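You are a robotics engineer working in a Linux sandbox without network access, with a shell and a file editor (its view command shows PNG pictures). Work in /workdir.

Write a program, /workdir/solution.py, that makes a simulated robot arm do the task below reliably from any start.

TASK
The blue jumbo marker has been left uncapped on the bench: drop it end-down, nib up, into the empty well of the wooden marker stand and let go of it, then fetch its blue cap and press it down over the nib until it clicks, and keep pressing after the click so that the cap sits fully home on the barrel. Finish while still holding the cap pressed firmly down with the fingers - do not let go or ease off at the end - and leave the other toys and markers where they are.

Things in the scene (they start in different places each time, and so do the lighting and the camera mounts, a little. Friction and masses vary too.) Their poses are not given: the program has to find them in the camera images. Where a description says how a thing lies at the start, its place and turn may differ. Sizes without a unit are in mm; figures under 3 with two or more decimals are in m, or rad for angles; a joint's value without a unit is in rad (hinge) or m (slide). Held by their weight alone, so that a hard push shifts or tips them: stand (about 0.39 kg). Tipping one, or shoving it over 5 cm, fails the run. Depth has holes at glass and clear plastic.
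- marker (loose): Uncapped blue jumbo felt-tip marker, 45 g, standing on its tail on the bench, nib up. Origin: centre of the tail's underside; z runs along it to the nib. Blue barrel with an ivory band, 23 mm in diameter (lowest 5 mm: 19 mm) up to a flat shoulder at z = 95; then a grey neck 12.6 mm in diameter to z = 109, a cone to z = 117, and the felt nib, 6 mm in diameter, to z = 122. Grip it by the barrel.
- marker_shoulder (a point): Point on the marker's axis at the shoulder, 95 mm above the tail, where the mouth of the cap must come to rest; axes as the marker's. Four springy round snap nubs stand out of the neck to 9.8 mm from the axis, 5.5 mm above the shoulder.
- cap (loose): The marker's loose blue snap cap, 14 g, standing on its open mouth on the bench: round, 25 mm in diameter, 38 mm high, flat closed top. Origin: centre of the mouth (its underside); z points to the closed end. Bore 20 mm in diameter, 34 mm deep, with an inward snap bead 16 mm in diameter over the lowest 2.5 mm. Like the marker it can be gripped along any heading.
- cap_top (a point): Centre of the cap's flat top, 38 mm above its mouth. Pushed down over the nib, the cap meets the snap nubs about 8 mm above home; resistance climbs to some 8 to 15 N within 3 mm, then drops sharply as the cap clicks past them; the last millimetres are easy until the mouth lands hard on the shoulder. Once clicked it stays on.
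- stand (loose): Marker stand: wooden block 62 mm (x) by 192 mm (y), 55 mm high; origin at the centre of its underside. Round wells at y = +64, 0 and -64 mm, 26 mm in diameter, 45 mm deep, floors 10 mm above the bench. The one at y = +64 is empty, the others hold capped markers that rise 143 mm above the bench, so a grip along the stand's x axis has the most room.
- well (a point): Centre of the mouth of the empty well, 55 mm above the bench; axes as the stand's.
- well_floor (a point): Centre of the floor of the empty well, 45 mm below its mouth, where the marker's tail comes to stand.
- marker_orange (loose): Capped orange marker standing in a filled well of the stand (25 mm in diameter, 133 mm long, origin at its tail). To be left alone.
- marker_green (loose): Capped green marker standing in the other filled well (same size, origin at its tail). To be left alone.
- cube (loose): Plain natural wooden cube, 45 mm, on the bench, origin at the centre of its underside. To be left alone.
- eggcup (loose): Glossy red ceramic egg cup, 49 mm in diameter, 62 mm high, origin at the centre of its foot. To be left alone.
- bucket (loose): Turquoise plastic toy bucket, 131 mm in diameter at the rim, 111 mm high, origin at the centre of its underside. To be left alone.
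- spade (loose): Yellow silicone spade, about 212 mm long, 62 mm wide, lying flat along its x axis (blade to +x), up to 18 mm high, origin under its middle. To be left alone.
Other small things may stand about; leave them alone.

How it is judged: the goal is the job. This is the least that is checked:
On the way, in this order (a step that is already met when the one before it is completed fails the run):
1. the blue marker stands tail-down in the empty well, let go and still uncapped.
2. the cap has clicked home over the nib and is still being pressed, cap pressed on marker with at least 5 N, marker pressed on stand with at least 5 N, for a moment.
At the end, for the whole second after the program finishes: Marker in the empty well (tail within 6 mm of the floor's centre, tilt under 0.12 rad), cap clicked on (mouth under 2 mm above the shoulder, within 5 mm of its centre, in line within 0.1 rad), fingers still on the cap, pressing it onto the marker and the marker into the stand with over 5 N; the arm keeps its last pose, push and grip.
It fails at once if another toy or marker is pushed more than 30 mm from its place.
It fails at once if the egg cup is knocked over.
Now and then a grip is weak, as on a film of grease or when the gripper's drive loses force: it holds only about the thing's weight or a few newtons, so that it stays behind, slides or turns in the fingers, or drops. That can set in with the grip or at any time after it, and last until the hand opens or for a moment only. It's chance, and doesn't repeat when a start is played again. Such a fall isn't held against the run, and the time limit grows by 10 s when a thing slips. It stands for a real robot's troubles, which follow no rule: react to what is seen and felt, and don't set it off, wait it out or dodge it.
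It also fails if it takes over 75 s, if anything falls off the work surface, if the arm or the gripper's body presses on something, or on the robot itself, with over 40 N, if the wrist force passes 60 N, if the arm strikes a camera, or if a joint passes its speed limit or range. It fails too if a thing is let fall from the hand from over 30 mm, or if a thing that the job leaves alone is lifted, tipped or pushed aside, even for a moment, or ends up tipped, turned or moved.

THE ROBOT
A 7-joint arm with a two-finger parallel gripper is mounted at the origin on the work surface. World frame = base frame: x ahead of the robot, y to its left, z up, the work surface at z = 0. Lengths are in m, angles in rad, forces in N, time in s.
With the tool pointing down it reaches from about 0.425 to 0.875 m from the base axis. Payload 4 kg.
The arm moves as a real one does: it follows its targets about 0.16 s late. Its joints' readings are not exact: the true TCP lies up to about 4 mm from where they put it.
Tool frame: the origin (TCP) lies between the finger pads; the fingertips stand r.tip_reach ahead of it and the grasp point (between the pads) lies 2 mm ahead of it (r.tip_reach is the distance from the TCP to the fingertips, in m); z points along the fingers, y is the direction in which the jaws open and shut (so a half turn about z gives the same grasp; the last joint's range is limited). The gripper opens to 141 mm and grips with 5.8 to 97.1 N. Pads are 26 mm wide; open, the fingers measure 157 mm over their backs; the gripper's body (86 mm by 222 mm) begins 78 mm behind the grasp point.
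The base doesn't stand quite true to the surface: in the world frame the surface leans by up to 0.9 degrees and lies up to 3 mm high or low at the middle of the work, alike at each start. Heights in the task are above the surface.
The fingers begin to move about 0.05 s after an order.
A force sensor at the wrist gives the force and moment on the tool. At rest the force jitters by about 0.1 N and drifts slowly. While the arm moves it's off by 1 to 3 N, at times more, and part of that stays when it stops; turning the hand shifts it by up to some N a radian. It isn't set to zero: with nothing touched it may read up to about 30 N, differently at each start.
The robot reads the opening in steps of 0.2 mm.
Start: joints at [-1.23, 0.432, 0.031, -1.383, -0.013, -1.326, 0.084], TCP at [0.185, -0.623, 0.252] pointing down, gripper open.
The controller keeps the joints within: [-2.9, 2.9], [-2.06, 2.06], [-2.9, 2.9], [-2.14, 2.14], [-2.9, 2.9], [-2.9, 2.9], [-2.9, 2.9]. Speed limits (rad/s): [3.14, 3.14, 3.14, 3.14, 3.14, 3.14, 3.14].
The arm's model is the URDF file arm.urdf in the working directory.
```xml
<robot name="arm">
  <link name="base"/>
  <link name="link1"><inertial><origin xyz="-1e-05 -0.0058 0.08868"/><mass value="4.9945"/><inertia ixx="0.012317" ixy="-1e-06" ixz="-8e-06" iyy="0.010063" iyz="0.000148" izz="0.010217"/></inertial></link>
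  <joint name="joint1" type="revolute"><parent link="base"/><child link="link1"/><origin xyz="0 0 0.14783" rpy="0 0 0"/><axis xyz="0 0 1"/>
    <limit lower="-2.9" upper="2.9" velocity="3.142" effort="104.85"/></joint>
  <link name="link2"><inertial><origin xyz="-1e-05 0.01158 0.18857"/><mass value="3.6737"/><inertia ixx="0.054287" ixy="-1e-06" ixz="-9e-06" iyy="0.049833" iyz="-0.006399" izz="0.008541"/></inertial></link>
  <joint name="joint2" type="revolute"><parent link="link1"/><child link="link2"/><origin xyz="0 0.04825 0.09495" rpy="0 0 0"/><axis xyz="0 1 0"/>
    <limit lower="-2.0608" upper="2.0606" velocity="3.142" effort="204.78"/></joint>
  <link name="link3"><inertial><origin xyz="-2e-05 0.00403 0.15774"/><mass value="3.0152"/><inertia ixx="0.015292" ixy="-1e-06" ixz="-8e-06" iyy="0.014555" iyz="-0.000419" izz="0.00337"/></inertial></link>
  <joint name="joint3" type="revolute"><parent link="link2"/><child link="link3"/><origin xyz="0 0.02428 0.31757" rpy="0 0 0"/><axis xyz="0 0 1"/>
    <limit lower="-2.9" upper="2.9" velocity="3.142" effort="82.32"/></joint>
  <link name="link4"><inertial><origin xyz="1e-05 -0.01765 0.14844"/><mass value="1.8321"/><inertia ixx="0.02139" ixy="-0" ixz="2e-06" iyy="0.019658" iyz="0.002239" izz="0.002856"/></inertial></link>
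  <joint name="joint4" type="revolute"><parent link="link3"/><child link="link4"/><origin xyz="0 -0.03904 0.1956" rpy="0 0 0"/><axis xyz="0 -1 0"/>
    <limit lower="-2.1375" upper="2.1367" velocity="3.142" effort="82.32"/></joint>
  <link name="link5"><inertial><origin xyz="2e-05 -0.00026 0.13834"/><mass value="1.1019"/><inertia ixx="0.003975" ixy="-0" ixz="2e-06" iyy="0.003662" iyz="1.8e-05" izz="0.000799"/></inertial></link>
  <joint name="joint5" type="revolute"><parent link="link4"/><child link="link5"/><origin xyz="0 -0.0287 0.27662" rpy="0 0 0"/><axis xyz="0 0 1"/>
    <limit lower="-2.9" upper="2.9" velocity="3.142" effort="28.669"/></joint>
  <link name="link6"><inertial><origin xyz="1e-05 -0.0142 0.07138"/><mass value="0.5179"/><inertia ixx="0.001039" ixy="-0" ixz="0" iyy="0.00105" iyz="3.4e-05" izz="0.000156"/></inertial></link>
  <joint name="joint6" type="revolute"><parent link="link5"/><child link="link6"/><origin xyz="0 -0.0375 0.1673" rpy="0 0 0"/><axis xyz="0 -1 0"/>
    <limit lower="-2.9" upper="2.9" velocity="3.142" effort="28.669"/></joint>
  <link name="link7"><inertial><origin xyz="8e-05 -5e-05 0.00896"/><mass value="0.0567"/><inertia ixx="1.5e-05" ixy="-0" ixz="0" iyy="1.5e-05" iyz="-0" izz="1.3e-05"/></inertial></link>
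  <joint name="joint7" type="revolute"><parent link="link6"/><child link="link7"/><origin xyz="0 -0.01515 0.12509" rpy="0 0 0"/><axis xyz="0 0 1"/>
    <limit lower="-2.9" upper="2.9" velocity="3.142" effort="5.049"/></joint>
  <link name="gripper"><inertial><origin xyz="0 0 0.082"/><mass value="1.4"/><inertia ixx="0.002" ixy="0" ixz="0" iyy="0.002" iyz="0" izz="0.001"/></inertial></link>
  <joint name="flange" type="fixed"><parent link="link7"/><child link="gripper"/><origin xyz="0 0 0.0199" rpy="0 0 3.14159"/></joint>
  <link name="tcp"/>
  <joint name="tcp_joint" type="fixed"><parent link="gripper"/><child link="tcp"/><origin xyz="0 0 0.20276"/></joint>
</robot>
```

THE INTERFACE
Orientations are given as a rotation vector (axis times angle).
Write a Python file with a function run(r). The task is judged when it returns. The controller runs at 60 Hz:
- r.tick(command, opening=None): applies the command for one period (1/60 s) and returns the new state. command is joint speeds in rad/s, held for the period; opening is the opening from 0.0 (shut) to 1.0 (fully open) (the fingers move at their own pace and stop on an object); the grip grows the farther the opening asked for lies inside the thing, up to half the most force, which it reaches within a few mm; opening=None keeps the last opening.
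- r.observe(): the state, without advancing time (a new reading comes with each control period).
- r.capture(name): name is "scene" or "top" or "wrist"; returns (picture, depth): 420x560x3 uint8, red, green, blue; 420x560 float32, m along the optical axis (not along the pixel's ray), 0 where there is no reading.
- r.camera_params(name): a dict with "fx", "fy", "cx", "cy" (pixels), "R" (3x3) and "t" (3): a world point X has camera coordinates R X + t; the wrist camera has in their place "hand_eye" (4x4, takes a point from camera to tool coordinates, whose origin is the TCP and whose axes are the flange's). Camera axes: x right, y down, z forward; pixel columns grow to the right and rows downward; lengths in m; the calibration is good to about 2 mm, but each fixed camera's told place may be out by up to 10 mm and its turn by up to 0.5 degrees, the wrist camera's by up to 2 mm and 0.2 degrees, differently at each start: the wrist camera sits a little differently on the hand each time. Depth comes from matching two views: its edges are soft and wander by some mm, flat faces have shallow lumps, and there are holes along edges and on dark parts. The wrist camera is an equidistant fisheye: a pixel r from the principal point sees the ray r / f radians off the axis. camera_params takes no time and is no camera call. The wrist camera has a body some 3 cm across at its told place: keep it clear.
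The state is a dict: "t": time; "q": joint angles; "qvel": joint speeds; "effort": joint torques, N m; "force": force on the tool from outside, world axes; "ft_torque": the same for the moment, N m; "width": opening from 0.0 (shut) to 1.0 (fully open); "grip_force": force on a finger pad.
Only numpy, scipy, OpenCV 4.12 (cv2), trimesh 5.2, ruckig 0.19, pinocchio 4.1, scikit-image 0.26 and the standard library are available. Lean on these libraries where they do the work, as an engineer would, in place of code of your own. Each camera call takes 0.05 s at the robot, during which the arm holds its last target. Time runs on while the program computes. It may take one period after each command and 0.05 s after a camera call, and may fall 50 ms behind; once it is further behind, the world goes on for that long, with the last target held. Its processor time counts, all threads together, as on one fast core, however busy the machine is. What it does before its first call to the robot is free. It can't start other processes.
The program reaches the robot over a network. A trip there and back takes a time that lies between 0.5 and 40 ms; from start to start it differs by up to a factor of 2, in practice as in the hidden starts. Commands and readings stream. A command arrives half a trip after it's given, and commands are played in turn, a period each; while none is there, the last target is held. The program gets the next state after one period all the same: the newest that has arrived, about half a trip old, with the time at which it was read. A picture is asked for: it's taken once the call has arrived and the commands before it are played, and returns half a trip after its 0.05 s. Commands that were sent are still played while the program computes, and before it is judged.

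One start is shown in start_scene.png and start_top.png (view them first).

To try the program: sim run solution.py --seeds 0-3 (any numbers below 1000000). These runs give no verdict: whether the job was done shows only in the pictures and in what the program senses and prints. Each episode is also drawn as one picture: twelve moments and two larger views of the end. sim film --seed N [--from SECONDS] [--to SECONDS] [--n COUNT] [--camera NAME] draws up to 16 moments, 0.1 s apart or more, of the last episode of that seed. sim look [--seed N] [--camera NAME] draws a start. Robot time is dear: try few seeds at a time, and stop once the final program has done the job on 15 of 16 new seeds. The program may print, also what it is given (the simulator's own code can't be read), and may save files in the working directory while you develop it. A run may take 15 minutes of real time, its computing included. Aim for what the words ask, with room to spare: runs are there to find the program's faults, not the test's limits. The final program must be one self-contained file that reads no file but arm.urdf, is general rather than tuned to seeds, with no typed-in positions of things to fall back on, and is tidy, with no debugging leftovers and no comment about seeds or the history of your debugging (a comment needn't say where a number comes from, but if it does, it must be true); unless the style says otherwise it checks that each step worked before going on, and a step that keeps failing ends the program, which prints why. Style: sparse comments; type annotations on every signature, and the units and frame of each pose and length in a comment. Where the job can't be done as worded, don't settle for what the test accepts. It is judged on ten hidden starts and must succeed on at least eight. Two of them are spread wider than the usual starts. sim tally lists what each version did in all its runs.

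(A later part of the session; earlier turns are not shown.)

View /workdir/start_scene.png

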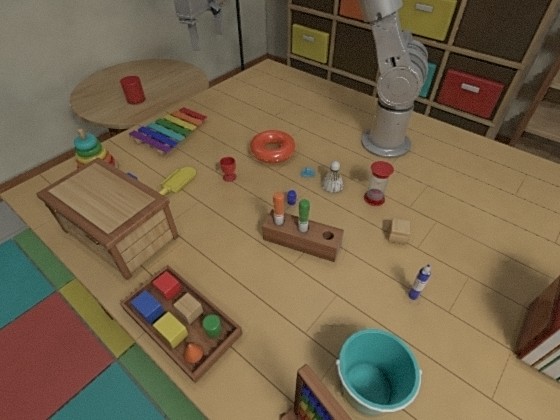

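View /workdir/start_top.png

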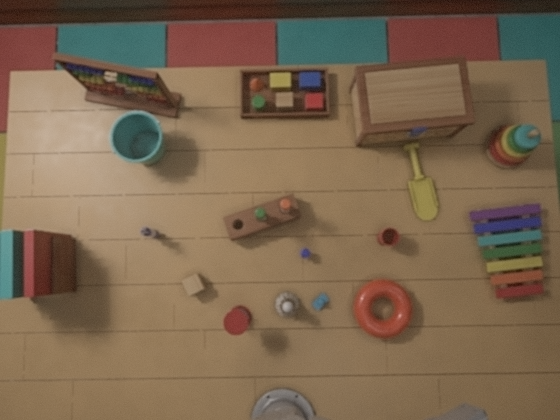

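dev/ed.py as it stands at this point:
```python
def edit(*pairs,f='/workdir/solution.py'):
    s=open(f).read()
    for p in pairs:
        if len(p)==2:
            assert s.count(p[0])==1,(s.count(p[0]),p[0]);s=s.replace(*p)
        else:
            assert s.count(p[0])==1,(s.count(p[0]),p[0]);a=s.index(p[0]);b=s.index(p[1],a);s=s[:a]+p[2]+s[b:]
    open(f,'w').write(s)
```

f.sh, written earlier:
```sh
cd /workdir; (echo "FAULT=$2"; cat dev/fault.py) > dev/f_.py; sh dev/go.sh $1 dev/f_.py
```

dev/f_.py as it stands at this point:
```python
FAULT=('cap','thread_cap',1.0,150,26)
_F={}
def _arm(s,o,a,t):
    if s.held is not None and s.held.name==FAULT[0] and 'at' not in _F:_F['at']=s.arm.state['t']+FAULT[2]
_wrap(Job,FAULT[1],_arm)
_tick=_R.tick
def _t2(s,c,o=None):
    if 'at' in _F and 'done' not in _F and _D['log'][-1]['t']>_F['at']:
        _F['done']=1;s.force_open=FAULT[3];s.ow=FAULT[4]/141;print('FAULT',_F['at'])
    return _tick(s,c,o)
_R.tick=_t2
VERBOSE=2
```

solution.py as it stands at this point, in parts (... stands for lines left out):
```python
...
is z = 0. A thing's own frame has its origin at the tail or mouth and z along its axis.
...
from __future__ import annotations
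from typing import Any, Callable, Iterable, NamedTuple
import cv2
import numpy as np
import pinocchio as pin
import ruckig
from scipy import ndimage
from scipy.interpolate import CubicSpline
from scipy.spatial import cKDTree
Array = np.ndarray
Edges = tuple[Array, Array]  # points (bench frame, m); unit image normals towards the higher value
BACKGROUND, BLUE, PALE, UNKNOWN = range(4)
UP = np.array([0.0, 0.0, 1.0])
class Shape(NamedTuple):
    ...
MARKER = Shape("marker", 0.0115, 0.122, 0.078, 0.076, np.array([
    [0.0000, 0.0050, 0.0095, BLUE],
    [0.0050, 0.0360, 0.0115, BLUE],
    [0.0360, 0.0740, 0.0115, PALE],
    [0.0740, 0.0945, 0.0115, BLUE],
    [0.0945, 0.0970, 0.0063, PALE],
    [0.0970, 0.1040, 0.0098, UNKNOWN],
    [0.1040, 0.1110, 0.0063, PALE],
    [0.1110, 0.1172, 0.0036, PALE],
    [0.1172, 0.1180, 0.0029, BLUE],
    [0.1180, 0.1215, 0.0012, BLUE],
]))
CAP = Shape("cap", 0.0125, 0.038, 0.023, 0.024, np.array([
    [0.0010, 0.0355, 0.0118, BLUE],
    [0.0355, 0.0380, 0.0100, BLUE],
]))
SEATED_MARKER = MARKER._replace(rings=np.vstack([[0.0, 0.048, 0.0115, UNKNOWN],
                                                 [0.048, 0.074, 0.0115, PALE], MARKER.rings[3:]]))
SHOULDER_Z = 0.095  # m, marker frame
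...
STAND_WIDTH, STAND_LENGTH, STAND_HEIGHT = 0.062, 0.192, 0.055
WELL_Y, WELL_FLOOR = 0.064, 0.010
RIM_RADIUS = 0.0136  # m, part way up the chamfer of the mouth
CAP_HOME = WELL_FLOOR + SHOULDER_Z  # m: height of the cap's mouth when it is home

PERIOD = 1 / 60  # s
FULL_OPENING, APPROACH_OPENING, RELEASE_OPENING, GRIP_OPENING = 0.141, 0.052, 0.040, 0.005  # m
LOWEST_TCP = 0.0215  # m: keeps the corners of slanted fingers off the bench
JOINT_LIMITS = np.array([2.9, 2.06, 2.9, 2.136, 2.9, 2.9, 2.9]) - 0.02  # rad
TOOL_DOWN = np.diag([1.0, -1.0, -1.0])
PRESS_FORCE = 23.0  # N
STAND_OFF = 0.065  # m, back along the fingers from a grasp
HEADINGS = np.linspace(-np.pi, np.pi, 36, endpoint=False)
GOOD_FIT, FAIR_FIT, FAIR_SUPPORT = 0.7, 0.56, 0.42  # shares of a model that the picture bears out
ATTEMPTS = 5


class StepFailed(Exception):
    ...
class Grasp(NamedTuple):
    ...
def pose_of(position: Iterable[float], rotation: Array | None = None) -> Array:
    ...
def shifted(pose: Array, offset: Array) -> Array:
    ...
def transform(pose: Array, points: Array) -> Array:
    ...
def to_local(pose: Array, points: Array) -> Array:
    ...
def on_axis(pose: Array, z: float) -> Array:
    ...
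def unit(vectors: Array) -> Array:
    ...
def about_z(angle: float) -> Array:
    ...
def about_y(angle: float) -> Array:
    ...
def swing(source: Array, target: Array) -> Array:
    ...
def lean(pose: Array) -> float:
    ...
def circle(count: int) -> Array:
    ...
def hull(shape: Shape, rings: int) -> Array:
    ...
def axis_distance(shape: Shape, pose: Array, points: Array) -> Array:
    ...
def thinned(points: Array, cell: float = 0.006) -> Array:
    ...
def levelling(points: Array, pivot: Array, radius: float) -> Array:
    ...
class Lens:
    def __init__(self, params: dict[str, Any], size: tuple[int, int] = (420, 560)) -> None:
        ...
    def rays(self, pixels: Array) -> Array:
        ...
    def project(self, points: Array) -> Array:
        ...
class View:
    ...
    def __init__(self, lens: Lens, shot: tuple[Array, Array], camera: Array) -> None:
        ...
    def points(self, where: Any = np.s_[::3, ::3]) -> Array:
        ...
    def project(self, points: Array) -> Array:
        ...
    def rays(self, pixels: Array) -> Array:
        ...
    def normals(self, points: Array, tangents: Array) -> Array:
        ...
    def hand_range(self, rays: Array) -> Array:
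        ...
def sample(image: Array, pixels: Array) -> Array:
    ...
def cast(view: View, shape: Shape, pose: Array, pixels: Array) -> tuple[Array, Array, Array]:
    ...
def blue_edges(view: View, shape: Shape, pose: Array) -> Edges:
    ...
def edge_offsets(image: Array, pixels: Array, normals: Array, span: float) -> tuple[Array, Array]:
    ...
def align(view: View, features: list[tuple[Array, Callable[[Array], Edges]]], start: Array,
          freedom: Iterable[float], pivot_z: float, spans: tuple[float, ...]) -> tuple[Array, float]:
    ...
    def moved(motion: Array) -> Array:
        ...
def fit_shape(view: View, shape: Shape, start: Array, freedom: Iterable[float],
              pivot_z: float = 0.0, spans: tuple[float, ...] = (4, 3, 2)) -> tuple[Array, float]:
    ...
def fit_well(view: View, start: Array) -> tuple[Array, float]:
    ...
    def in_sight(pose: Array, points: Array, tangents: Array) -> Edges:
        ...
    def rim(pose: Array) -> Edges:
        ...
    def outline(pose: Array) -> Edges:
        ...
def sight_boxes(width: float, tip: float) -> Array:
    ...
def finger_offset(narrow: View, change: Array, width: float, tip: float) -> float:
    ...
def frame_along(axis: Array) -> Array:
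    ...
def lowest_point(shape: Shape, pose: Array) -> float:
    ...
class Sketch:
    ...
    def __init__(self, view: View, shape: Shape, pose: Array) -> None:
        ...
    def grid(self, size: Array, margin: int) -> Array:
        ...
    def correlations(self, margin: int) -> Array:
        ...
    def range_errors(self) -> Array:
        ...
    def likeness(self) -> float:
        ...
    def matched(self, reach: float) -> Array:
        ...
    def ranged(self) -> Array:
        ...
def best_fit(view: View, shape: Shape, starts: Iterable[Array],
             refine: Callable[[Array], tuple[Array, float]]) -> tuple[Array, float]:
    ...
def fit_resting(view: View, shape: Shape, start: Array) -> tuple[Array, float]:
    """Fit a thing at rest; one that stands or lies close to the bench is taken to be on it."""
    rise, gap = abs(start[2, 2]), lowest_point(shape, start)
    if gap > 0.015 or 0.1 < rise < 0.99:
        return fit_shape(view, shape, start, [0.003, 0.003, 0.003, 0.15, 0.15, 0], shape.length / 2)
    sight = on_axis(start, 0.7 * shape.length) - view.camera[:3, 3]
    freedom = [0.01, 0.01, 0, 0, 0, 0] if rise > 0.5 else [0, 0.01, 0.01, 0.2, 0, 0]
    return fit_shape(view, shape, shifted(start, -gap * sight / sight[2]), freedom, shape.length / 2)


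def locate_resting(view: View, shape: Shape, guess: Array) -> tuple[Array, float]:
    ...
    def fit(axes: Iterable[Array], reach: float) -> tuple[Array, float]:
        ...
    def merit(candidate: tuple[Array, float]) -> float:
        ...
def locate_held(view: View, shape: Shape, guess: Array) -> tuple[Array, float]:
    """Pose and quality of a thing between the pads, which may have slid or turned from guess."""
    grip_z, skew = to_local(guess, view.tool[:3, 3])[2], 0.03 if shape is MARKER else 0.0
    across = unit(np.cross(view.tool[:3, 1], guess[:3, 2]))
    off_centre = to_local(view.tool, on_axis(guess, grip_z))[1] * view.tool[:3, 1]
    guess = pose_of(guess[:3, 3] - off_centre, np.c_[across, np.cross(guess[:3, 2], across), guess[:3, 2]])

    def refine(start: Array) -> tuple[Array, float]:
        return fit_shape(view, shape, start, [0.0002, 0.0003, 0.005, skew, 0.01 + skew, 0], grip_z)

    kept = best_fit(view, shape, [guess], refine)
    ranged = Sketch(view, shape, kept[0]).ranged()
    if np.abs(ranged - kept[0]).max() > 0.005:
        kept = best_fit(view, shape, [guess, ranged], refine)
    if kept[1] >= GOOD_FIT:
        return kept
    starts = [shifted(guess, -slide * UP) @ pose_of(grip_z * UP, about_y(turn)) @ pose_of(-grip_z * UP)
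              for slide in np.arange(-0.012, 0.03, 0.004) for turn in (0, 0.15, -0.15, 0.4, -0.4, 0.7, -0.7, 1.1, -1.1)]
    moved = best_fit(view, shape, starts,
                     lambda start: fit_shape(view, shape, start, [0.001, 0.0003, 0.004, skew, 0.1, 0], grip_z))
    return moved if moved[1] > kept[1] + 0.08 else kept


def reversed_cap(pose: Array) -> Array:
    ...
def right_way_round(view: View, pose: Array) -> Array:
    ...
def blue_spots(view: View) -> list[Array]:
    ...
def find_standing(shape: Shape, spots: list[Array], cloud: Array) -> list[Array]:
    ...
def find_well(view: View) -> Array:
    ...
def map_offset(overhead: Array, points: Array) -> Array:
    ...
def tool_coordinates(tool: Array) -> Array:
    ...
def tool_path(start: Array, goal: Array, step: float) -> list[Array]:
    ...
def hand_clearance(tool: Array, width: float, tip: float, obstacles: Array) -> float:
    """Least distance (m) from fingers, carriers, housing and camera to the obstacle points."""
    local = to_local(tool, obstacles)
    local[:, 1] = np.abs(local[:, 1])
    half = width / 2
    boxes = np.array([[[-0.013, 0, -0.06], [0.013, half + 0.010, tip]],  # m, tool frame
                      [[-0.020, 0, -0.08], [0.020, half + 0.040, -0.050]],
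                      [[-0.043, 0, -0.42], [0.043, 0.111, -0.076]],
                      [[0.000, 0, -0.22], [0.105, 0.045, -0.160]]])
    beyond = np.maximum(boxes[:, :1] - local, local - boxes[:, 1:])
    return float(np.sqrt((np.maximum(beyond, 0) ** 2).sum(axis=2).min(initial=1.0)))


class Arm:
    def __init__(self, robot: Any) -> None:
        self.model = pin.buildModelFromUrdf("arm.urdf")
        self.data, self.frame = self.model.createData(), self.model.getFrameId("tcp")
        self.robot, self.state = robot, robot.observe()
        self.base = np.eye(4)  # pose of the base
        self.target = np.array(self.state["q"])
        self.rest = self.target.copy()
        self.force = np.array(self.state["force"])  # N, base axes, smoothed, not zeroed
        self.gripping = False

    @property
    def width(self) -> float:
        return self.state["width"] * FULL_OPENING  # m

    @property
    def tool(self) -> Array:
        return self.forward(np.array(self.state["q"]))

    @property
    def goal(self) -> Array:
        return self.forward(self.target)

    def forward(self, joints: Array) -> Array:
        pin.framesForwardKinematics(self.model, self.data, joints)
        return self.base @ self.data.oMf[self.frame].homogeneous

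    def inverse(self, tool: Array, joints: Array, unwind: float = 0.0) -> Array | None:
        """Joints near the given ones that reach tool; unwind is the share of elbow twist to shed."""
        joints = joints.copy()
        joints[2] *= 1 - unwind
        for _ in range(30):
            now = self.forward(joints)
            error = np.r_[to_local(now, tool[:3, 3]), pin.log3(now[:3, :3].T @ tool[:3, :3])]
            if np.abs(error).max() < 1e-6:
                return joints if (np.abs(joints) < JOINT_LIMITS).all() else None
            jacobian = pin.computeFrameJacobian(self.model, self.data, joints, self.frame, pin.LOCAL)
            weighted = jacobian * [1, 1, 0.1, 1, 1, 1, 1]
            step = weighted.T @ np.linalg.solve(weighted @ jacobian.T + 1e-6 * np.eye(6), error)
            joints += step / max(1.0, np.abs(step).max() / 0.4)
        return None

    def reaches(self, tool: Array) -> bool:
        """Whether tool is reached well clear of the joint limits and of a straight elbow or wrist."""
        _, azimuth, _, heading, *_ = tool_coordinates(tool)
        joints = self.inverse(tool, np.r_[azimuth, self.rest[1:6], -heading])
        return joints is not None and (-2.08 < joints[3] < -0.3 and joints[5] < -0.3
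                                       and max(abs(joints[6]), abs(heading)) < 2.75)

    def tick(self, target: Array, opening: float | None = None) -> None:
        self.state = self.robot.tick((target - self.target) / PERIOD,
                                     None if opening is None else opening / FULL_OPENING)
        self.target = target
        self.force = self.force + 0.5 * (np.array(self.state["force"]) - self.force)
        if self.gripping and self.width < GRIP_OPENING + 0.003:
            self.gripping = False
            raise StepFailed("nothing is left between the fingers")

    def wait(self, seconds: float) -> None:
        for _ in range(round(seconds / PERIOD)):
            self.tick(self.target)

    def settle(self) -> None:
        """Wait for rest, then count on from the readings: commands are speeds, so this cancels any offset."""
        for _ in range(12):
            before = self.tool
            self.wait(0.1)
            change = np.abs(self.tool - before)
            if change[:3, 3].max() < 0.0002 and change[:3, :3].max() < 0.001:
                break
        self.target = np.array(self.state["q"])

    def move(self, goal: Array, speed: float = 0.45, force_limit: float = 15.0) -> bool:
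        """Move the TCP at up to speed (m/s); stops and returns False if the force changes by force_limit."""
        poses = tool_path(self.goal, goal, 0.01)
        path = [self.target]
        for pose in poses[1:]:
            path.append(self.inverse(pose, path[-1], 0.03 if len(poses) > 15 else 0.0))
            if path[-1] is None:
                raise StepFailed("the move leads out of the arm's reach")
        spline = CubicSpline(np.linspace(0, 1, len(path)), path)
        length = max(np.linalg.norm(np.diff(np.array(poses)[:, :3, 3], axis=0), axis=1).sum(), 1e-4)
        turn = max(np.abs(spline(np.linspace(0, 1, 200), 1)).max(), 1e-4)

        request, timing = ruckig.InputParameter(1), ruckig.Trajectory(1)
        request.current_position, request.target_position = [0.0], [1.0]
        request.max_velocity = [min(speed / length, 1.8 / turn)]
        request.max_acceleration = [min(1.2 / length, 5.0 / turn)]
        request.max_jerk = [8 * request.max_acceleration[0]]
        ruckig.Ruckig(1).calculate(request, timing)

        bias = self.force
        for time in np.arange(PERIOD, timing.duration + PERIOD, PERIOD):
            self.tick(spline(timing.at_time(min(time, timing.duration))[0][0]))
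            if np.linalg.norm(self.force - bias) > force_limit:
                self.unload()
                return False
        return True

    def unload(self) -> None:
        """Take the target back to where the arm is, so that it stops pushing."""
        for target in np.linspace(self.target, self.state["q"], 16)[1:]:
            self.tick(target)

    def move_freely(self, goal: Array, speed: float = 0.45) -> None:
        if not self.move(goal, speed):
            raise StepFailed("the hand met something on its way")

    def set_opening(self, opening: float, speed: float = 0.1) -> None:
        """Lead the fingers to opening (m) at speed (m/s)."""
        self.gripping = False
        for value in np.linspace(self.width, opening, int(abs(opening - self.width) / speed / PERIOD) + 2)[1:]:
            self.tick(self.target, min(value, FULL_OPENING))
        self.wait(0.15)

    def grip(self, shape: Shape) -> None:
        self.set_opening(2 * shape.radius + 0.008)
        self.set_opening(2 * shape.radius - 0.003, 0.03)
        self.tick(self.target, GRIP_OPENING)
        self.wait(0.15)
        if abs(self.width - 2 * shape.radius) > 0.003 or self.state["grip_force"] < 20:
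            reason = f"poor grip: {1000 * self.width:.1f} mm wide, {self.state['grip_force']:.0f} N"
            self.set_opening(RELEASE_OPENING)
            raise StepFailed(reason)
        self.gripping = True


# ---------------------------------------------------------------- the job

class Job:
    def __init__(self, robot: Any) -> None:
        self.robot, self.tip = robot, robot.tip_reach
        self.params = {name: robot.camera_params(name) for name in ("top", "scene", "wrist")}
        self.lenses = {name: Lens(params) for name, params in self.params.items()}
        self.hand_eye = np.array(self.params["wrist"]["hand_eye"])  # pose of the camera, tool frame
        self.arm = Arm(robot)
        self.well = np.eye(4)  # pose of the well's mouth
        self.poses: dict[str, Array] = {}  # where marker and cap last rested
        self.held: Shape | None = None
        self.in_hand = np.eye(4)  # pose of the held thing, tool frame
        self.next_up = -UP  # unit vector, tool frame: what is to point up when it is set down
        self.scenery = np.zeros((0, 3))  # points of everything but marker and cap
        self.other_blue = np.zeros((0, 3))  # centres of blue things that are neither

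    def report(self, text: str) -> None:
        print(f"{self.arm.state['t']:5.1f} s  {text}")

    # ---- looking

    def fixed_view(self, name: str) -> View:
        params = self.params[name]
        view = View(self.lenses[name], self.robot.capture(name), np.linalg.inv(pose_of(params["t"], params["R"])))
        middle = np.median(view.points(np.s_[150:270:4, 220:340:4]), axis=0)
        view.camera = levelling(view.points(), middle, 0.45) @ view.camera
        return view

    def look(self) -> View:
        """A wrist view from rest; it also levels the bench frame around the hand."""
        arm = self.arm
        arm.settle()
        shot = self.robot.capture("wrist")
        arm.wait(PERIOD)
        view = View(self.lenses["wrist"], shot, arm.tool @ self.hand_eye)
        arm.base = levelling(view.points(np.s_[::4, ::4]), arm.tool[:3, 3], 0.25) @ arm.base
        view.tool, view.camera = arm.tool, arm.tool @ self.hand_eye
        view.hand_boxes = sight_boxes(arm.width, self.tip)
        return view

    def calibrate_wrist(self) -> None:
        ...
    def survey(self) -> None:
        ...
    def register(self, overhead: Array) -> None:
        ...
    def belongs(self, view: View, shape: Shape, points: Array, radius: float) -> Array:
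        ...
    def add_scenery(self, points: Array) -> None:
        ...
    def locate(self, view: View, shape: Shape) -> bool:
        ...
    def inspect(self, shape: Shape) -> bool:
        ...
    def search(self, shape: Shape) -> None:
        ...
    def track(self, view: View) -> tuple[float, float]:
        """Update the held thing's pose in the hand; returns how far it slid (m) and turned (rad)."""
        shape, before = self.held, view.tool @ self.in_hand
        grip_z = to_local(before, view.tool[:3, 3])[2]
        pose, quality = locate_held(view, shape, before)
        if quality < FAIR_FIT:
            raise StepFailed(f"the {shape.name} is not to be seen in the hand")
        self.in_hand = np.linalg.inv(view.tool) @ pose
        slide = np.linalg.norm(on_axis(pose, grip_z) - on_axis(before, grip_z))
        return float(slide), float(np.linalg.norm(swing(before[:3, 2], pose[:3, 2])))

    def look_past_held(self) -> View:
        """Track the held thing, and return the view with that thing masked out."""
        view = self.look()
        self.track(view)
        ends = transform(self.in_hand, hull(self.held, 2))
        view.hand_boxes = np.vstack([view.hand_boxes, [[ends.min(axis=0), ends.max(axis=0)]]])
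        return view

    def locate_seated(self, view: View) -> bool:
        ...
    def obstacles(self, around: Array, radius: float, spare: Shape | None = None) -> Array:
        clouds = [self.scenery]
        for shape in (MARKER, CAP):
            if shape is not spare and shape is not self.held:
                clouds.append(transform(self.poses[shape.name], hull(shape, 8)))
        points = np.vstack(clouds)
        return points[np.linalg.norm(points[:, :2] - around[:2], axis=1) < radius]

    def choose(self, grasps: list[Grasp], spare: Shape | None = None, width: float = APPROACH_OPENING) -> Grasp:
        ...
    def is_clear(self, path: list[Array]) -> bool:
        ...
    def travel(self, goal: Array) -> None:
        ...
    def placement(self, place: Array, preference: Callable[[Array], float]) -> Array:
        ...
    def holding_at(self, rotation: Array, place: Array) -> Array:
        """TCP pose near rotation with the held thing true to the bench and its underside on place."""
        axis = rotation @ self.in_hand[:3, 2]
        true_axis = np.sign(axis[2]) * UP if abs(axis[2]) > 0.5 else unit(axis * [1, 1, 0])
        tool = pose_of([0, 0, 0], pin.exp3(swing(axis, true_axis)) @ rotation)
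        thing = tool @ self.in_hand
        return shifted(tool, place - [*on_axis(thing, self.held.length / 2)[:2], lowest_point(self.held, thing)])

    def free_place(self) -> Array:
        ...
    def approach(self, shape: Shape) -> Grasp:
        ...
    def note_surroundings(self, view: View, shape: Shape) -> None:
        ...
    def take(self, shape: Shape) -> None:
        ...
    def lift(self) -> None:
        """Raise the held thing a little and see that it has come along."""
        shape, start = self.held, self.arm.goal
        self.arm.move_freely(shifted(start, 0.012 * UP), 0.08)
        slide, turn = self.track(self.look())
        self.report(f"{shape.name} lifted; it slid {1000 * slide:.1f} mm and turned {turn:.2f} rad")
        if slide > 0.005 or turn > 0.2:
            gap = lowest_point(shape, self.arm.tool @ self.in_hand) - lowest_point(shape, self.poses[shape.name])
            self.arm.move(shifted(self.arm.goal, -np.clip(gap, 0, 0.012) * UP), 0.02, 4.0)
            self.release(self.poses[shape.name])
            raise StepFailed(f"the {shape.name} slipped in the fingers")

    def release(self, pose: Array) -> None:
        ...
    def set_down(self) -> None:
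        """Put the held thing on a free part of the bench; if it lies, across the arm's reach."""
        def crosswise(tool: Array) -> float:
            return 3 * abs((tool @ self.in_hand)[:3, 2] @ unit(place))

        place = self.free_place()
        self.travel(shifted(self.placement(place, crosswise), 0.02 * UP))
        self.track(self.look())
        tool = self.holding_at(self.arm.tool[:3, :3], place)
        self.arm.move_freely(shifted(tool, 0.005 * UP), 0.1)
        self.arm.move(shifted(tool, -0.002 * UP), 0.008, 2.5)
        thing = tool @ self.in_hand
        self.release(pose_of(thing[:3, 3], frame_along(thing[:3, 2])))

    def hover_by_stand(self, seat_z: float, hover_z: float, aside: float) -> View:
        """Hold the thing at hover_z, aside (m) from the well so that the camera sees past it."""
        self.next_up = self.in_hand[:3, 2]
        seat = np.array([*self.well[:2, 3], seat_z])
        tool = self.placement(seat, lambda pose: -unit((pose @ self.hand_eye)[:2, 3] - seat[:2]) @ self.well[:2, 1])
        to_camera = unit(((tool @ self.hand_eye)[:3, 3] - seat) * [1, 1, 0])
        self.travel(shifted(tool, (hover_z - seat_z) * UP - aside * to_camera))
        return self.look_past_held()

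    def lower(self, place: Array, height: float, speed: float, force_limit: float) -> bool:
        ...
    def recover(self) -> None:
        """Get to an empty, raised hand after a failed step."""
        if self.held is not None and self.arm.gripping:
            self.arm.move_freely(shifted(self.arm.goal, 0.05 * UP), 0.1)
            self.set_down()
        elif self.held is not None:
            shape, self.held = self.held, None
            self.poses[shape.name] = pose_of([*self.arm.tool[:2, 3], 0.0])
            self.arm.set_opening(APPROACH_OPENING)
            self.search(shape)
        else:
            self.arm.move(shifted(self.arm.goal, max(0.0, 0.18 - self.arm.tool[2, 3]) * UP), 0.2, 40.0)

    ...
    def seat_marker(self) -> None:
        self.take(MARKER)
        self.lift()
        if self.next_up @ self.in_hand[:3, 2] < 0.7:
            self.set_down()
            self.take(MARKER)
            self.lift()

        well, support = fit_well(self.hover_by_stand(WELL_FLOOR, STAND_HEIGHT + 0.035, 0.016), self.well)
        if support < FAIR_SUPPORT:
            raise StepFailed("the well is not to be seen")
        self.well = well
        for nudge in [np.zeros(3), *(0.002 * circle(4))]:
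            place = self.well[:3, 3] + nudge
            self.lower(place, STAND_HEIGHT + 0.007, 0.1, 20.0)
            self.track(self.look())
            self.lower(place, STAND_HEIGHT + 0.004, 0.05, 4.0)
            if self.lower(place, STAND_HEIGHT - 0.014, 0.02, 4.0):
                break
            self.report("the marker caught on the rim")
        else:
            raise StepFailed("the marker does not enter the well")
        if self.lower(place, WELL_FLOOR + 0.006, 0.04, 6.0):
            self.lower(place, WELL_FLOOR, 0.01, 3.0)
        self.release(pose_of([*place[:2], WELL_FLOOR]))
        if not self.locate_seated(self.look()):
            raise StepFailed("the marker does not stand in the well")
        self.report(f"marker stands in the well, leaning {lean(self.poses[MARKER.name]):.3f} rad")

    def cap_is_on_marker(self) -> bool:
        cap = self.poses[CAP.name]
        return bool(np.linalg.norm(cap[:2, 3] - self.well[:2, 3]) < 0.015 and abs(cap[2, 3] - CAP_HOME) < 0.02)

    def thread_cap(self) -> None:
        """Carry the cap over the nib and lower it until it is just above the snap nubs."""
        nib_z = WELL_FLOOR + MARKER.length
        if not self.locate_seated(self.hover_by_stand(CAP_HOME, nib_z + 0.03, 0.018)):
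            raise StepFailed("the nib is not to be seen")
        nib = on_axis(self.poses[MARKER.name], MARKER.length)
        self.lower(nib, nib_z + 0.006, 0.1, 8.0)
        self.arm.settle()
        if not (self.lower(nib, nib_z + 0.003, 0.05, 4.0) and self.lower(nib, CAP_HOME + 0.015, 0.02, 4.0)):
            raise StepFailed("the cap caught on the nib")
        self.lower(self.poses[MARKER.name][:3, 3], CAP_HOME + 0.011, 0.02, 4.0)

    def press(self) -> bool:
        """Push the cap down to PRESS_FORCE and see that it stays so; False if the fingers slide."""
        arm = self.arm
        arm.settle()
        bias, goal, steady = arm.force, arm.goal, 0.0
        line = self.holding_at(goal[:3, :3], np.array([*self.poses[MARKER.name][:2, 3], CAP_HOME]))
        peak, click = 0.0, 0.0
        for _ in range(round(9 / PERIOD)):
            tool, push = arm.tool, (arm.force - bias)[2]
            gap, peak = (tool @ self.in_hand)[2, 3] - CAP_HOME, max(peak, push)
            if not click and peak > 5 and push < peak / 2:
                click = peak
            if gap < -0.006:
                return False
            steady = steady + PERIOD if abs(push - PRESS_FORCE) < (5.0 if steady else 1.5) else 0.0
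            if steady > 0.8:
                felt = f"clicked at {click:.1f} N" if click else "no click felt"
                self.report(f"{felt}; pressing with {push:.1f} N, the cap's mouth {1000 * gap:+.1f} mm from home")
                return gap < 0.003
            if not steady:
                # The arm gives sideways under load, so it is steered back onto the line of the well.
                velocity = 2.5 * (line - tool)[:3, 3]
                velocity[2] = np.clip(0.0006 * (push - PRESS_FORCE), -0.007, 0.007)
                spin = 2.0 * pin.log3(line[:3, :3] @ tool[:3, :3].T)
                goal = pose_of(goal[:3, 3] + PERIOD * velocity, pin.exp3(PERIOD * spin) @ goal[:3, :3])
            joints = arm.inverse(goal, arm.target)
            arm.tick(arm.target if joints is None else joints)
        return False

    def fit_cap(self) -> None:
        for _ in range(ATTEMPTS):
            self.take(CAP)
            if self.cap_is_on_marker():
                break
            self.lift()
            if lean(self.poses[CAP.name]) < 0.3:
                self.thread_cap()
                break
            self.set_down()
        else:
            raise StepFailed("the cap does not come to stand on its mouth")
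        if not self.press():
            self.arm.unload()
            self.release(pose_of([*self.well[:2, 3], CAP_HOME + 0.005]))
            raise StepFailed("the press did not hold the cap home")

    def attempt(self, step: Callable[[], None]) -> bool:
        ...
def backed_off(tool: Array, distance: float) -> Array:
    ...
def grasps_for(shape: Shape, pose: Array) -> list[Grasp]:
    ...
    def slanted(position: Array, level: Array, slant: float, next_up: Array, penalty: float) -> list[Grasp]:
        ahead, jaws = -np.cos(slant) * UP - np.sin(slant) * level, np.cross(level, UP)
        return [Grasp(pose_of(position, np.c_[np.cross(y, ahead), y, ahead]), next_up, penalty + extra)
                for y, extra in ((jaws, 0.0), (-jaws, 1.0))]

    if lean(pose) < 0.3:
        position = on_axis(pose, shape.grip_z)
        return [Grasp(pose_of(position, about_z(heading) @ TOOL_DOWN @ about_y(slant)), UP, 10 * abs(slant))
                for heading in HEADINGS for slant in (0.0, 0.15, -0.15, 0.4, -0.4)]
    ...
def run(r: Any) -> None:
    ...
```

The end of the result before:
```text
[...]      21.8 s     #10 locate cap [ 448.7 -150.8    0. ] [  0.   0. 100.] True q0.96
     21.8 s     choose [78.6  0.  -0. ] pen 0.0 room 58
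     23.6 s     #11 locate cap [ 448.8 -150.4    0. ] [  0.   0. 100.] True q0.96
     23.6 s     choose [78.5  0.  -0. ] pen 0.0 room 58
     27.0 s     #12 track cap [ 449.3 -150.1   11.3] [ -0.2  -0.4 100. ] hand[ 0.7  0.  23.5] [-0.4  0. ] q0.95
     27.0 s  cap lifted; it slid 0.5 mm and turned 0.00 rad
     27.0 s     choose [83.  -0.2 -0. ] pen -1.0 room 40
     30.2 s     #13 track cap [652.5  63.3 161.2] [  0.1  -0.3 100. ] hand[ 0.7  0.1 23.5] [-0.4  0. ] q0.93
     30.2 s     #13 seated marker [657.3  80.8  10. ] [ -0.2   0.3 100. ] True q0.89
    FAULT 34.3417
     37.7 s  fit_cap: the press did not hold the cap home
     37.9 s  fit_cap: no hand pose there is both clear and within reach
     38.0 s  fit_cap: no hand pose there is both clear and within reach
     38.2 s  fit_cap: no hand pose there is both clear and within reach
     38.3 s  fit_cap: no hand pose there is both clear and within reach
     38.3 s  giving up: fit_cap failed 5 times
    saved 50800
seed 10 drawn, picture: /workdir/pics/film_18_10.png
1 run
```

```bash
cd /workdir; cat > dev/e5.py <<'E'
from ed import edit
edit(
('''        return fit_shape(view, shape, start, [0.003, 0.003, 0.003, 0.15, 0.15, 0], shape.length / 2)
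''','''        freedom = [0.003, 0.003, 0.0003, 0.01, 0.01, 0] if rise >= 0.99 else [0.003, 0.003, 0.003, 0.15, 0.15, 0]
        return fit_shape(view, shape, start, freedom, shape.length / 2)
'''),
('''    starts = [shifted(guess, -slide * UP) @''','''    moved = best_fit''','''    slides = np.arange(-0.012, 0.018 + shape.length / 4, 0.004)
    starts = [shifted(guess, -slide * UP) @ pose_of(grip_z * UP, about_y(turn)) @ pose_of(-grip_z * UP)
              for slide in slides for turn in (0, 0.15, -0.15, 0.4, -0.4, 0.7, -0.7, 1.1, -1.1)]
'''),
('''returns how far it slid (m) and turned (rad)."""''','''returns its slide (m) and turn (rad), inf if it is not seen."""'''),
('''            raise StepFailed(f"the {shape.name} is not to be seen in the hand")
''','''            return np.inf, np.inf
'''),
('''        self.track(view)
        ends =''','''        return view

    def locate_seated''','''        if self.track(view)[1] > 0.2:
            raise StepFailed(f"the {self.held.name} has turned in the fingers")
        rings = transform(self.in_hand, hull(self.held, 5)).reshape(5, -1, 3)
        slices = np.hstack([rings[:-1], rings[1:]])
        view.hand_boxes = np.vstack([view.hand_boxes, np.stack([slices.min(axis=1), slices.max(axis=1)], axis=1)])
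'''),
('''        clouds = [self.scenery]
        for shape in (MARKER, CAP):
            if shape is not spare and shape is not self.held:
''','''        """Points within radius (m) of around, but for the held thing, spare, and a marker that spare sits on."""
        clouds = [self.scenery]
        for shape in (MARKER, CAP):
            if shape is not spare and shape is not self.held and not (spare is CAP and self.is_at_well(CAP)):
'''),
('''    # ---- looking
''','''    def is_at_well(self, shape: Shape) -> bool:
        pose = self.poses[shape.name]
        return bool(np.linalg.norm(pose[:2, 3] - self.well[:2, 3]) < 0.012 and lean(pose) < 0.3)

    # ---- looking
'''),
('''        self.travel(shifted(self.placement(place, crosswise), 0.02 * UP))''','''        thing = tool @ self.in_hand
        self.release''','''        self.travel(shifted(self.placement(place, crosswise), 0.03 * UP))
        self.track(self.look())
        tool = self.holding_at(self.arm.tool[:3, :3], place)
        if self.arm.move(shifted(tool, 0.004 * UP), 0.04, 5.0):
            self.arm.move(shifted(tool, -0.002 * UP), 0.01, 2.5)
'''),
('    def hover_by_stand','    def lower','''    def hover_by_stand(self, seat_z: float, hover_z: float) -> View:
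        """Hold the thing's underside at hover_z (m), beside the well so that the camera sees past it."""
        self.next_up = self.in_hand[:3, 2]
        seat = np.array([*self.well[:2, 3], seat_z])
        tool = shifted(self.placement(seat, lambda pose: -pose[:3, 0] @ self.well[:3, 1]), (hover_z - seat_z) * UP)
        front = unit(tool[:3, 0] * [1, 1, 0])
        self.travel(shifted(tool, 0.015 * front + 0.015 * UP))
        self.arm.move_freely(shifted(tool, -(0.017 + 0.03 * max(tool[2, 0], 0.0)) * front))
        return self.look_past_held()

'''),
('self.hover_by_stand(CAP_HOME, nib_z + 0.03, 0.018)','self.hover_by_stand(CAP_HOME, nib_z + 0.03)'),
('''        elif self.held is not None:
''','''        if support < FAIR_SUPPORT:''','''            return
        lost, self.held = self.held, None
        if lost is not None:
            self.poses[lost.name] = pose_of([*self.arm.tool[:2, 3], WELL_FLOOR if lost is MARKER else CAP_HOME])
        self.arm.set_opening(RELEASE_OPENING, 0.14)
        self.arm.move(shifted(self.arm.goal, max(0.0, 0.18 - self.arm.tool[2, 3]) * UP), 0.2, 30.0)
        if lost is not None and not self.is_at_well(lost):
            self.search(lost)

    # ---- steps

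    def pick_upright(self, shape: Shape) -> None:
        """Take a thing from above, first standing it up if it has fallen."""
        for _ in range(ATTEMPTS):
            self.take(shape)
            if self.is_at_well(shape):
                return
            self.lift()
            if lean(self.poses[shape.name]) < 0.3:
                return
            self.set_down()
        raise StepFailed(f"the {shape.name} does not come to stand")

    def seat_marker(self) -> None:
        if not self.is_at_well(MARKER):
            self.pick_upright(MARKER)
            self.insert_marker()
        if not self.locate_seated(self.look()):
            self.search(MARKER)
            raise StepFailed("the marker does not stand in the well")
        self.report(f"marker stands in the well, leaning {lean(self.poses[MARKER.name]):.3f} rad")

    def insert_marker(self) -> None:
        well, support = fit_well(self.hover_by_stand(WELL_FLOOR, STAND_HEIGHT + 0.035), self.well)
'''),
('''        if not self.locate_seated(self.look()):
            raise StepFailed("the marker does not stand''','    def thread_cap','\n'),
('''            self.track(self.look())
            self.lower(place, STAND_HEIGHT + 0.004''','''            self.look_past_held()
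            self.lower(place, STAND_HEIGHT + 0.004'''),
('''        for _ in range(ATTEMPTS):
            self.take(CAP)''','        if not self.press','''        self.pick_upright(CAP)
        if not self.is_at_well(CAP):
            self.thread_cap()
'''),
('            if gap < -0.006:','            if gap < -0.006 or arm.state["grip_force"] < FIRM_GRIP:'),
('self.state["grip_force"] < 20','self.state["grip_force"] < FIRM_GRIP'),
('PRESS_FORCE = 23.0  # N','PRESS_FORCE, FIRM_GRIP = 23.0, 20.0  # N'),
('return gap < 0.003','return gap < (0.005 if click else 0.003)'),
('(0.0, 0.15, -0.15, 0.4, -0.4)]','(0.0, 0.15, -0.15, 0.27, -0.27, 0.42, -0.42)]'),
)
E
python dev/e5.py; sed -i 's/^VERBOSE=2/VERBOSE=1/' dev/fault.py; sh dev/f.sh 8 "('marker','lift',1.5,20,32)"; sh dev/f.sh 10 "('cap','thread_cap',1.0,150,26)" | tail -n +17
```

```text
seed 8: ran (16.71 s, 0.57 s of it while the program computed)
  peaks (forces smoothed over 0.04 s; joint_speed as a share of its limit): {'wrist_N': 4.08, 'joint_speed': 0.59}
  printed:
      1.2 s  wrist camera corrected by +1.9 mm
              well [503.5 144.6] [ 0.9 -3. ] 0.89
      6.0 s     #5 locate marker [ 498.4 -136.9    0. ] [  0.   0. 100.] True q0.87 q0.93 q0.80
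      9.7 s     #6 track marker [ 498.4 -137.    10.7] [ -0.2  -0.3 100. ] hand[ 0.3 -0.5 78.8] [-0.1  0.5] q0.87
      9.7 s  marker lifted; it slid 0.9 mm and turned 0.00 rad
    FAULT 11.1917
     11.8 s  seat_marker: nothing is left between the fingers
     14.3 s     #10 locate marker [258.   11.9  11.5] [42.5 90.5  0. ] True q0.19 q0.80
     14.5 s  seat_marker: no hand pose there is both clear and within reach
     14.8 s  seat_marker: no hand pose there is both clear and within reach
     15.0 s  seat_marker: no hand pose there is both clear and within reach
     15.3 s  seat_marker: no hand pose there is both clear and within reach
     15.3 s  giving up: seat_marker failed 5 times
    saved 20531
seed 8 drawn, picture: /workdir/pics/film_19_8.png
1 run
     26.2 s  cap lifted; it slid 1.0 mm and turned 0.00 rad
     30.1 s     #13 track cap [654.6  65.4 160.5] [  0.1  -0.3 100. ] hand[ 0.7  0.1 22.9] [0.1 0.1] q0.95
     30.1 s     #13 seated marker [657.   81.3  10. ] [ -0.4   0.5 100. ] True q0.90
    FAULT 34.1167
     35.7 s  fit_cap: the press did not hold the cap home
     37.1 s     #14 locate cap [654.9  76.9 112.3] [  1.4  -0.9 100. ] True q0.78
     43.1 s  clicked at 9.5 N; pressing with 22.4 N, the cap's mouth +0.3 mm from home
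     43.1 s  done: the cap is home and held down
    saved 50800
seed 10 drawn, picture: /workdir/pics/film_20_10.png
1 run
```

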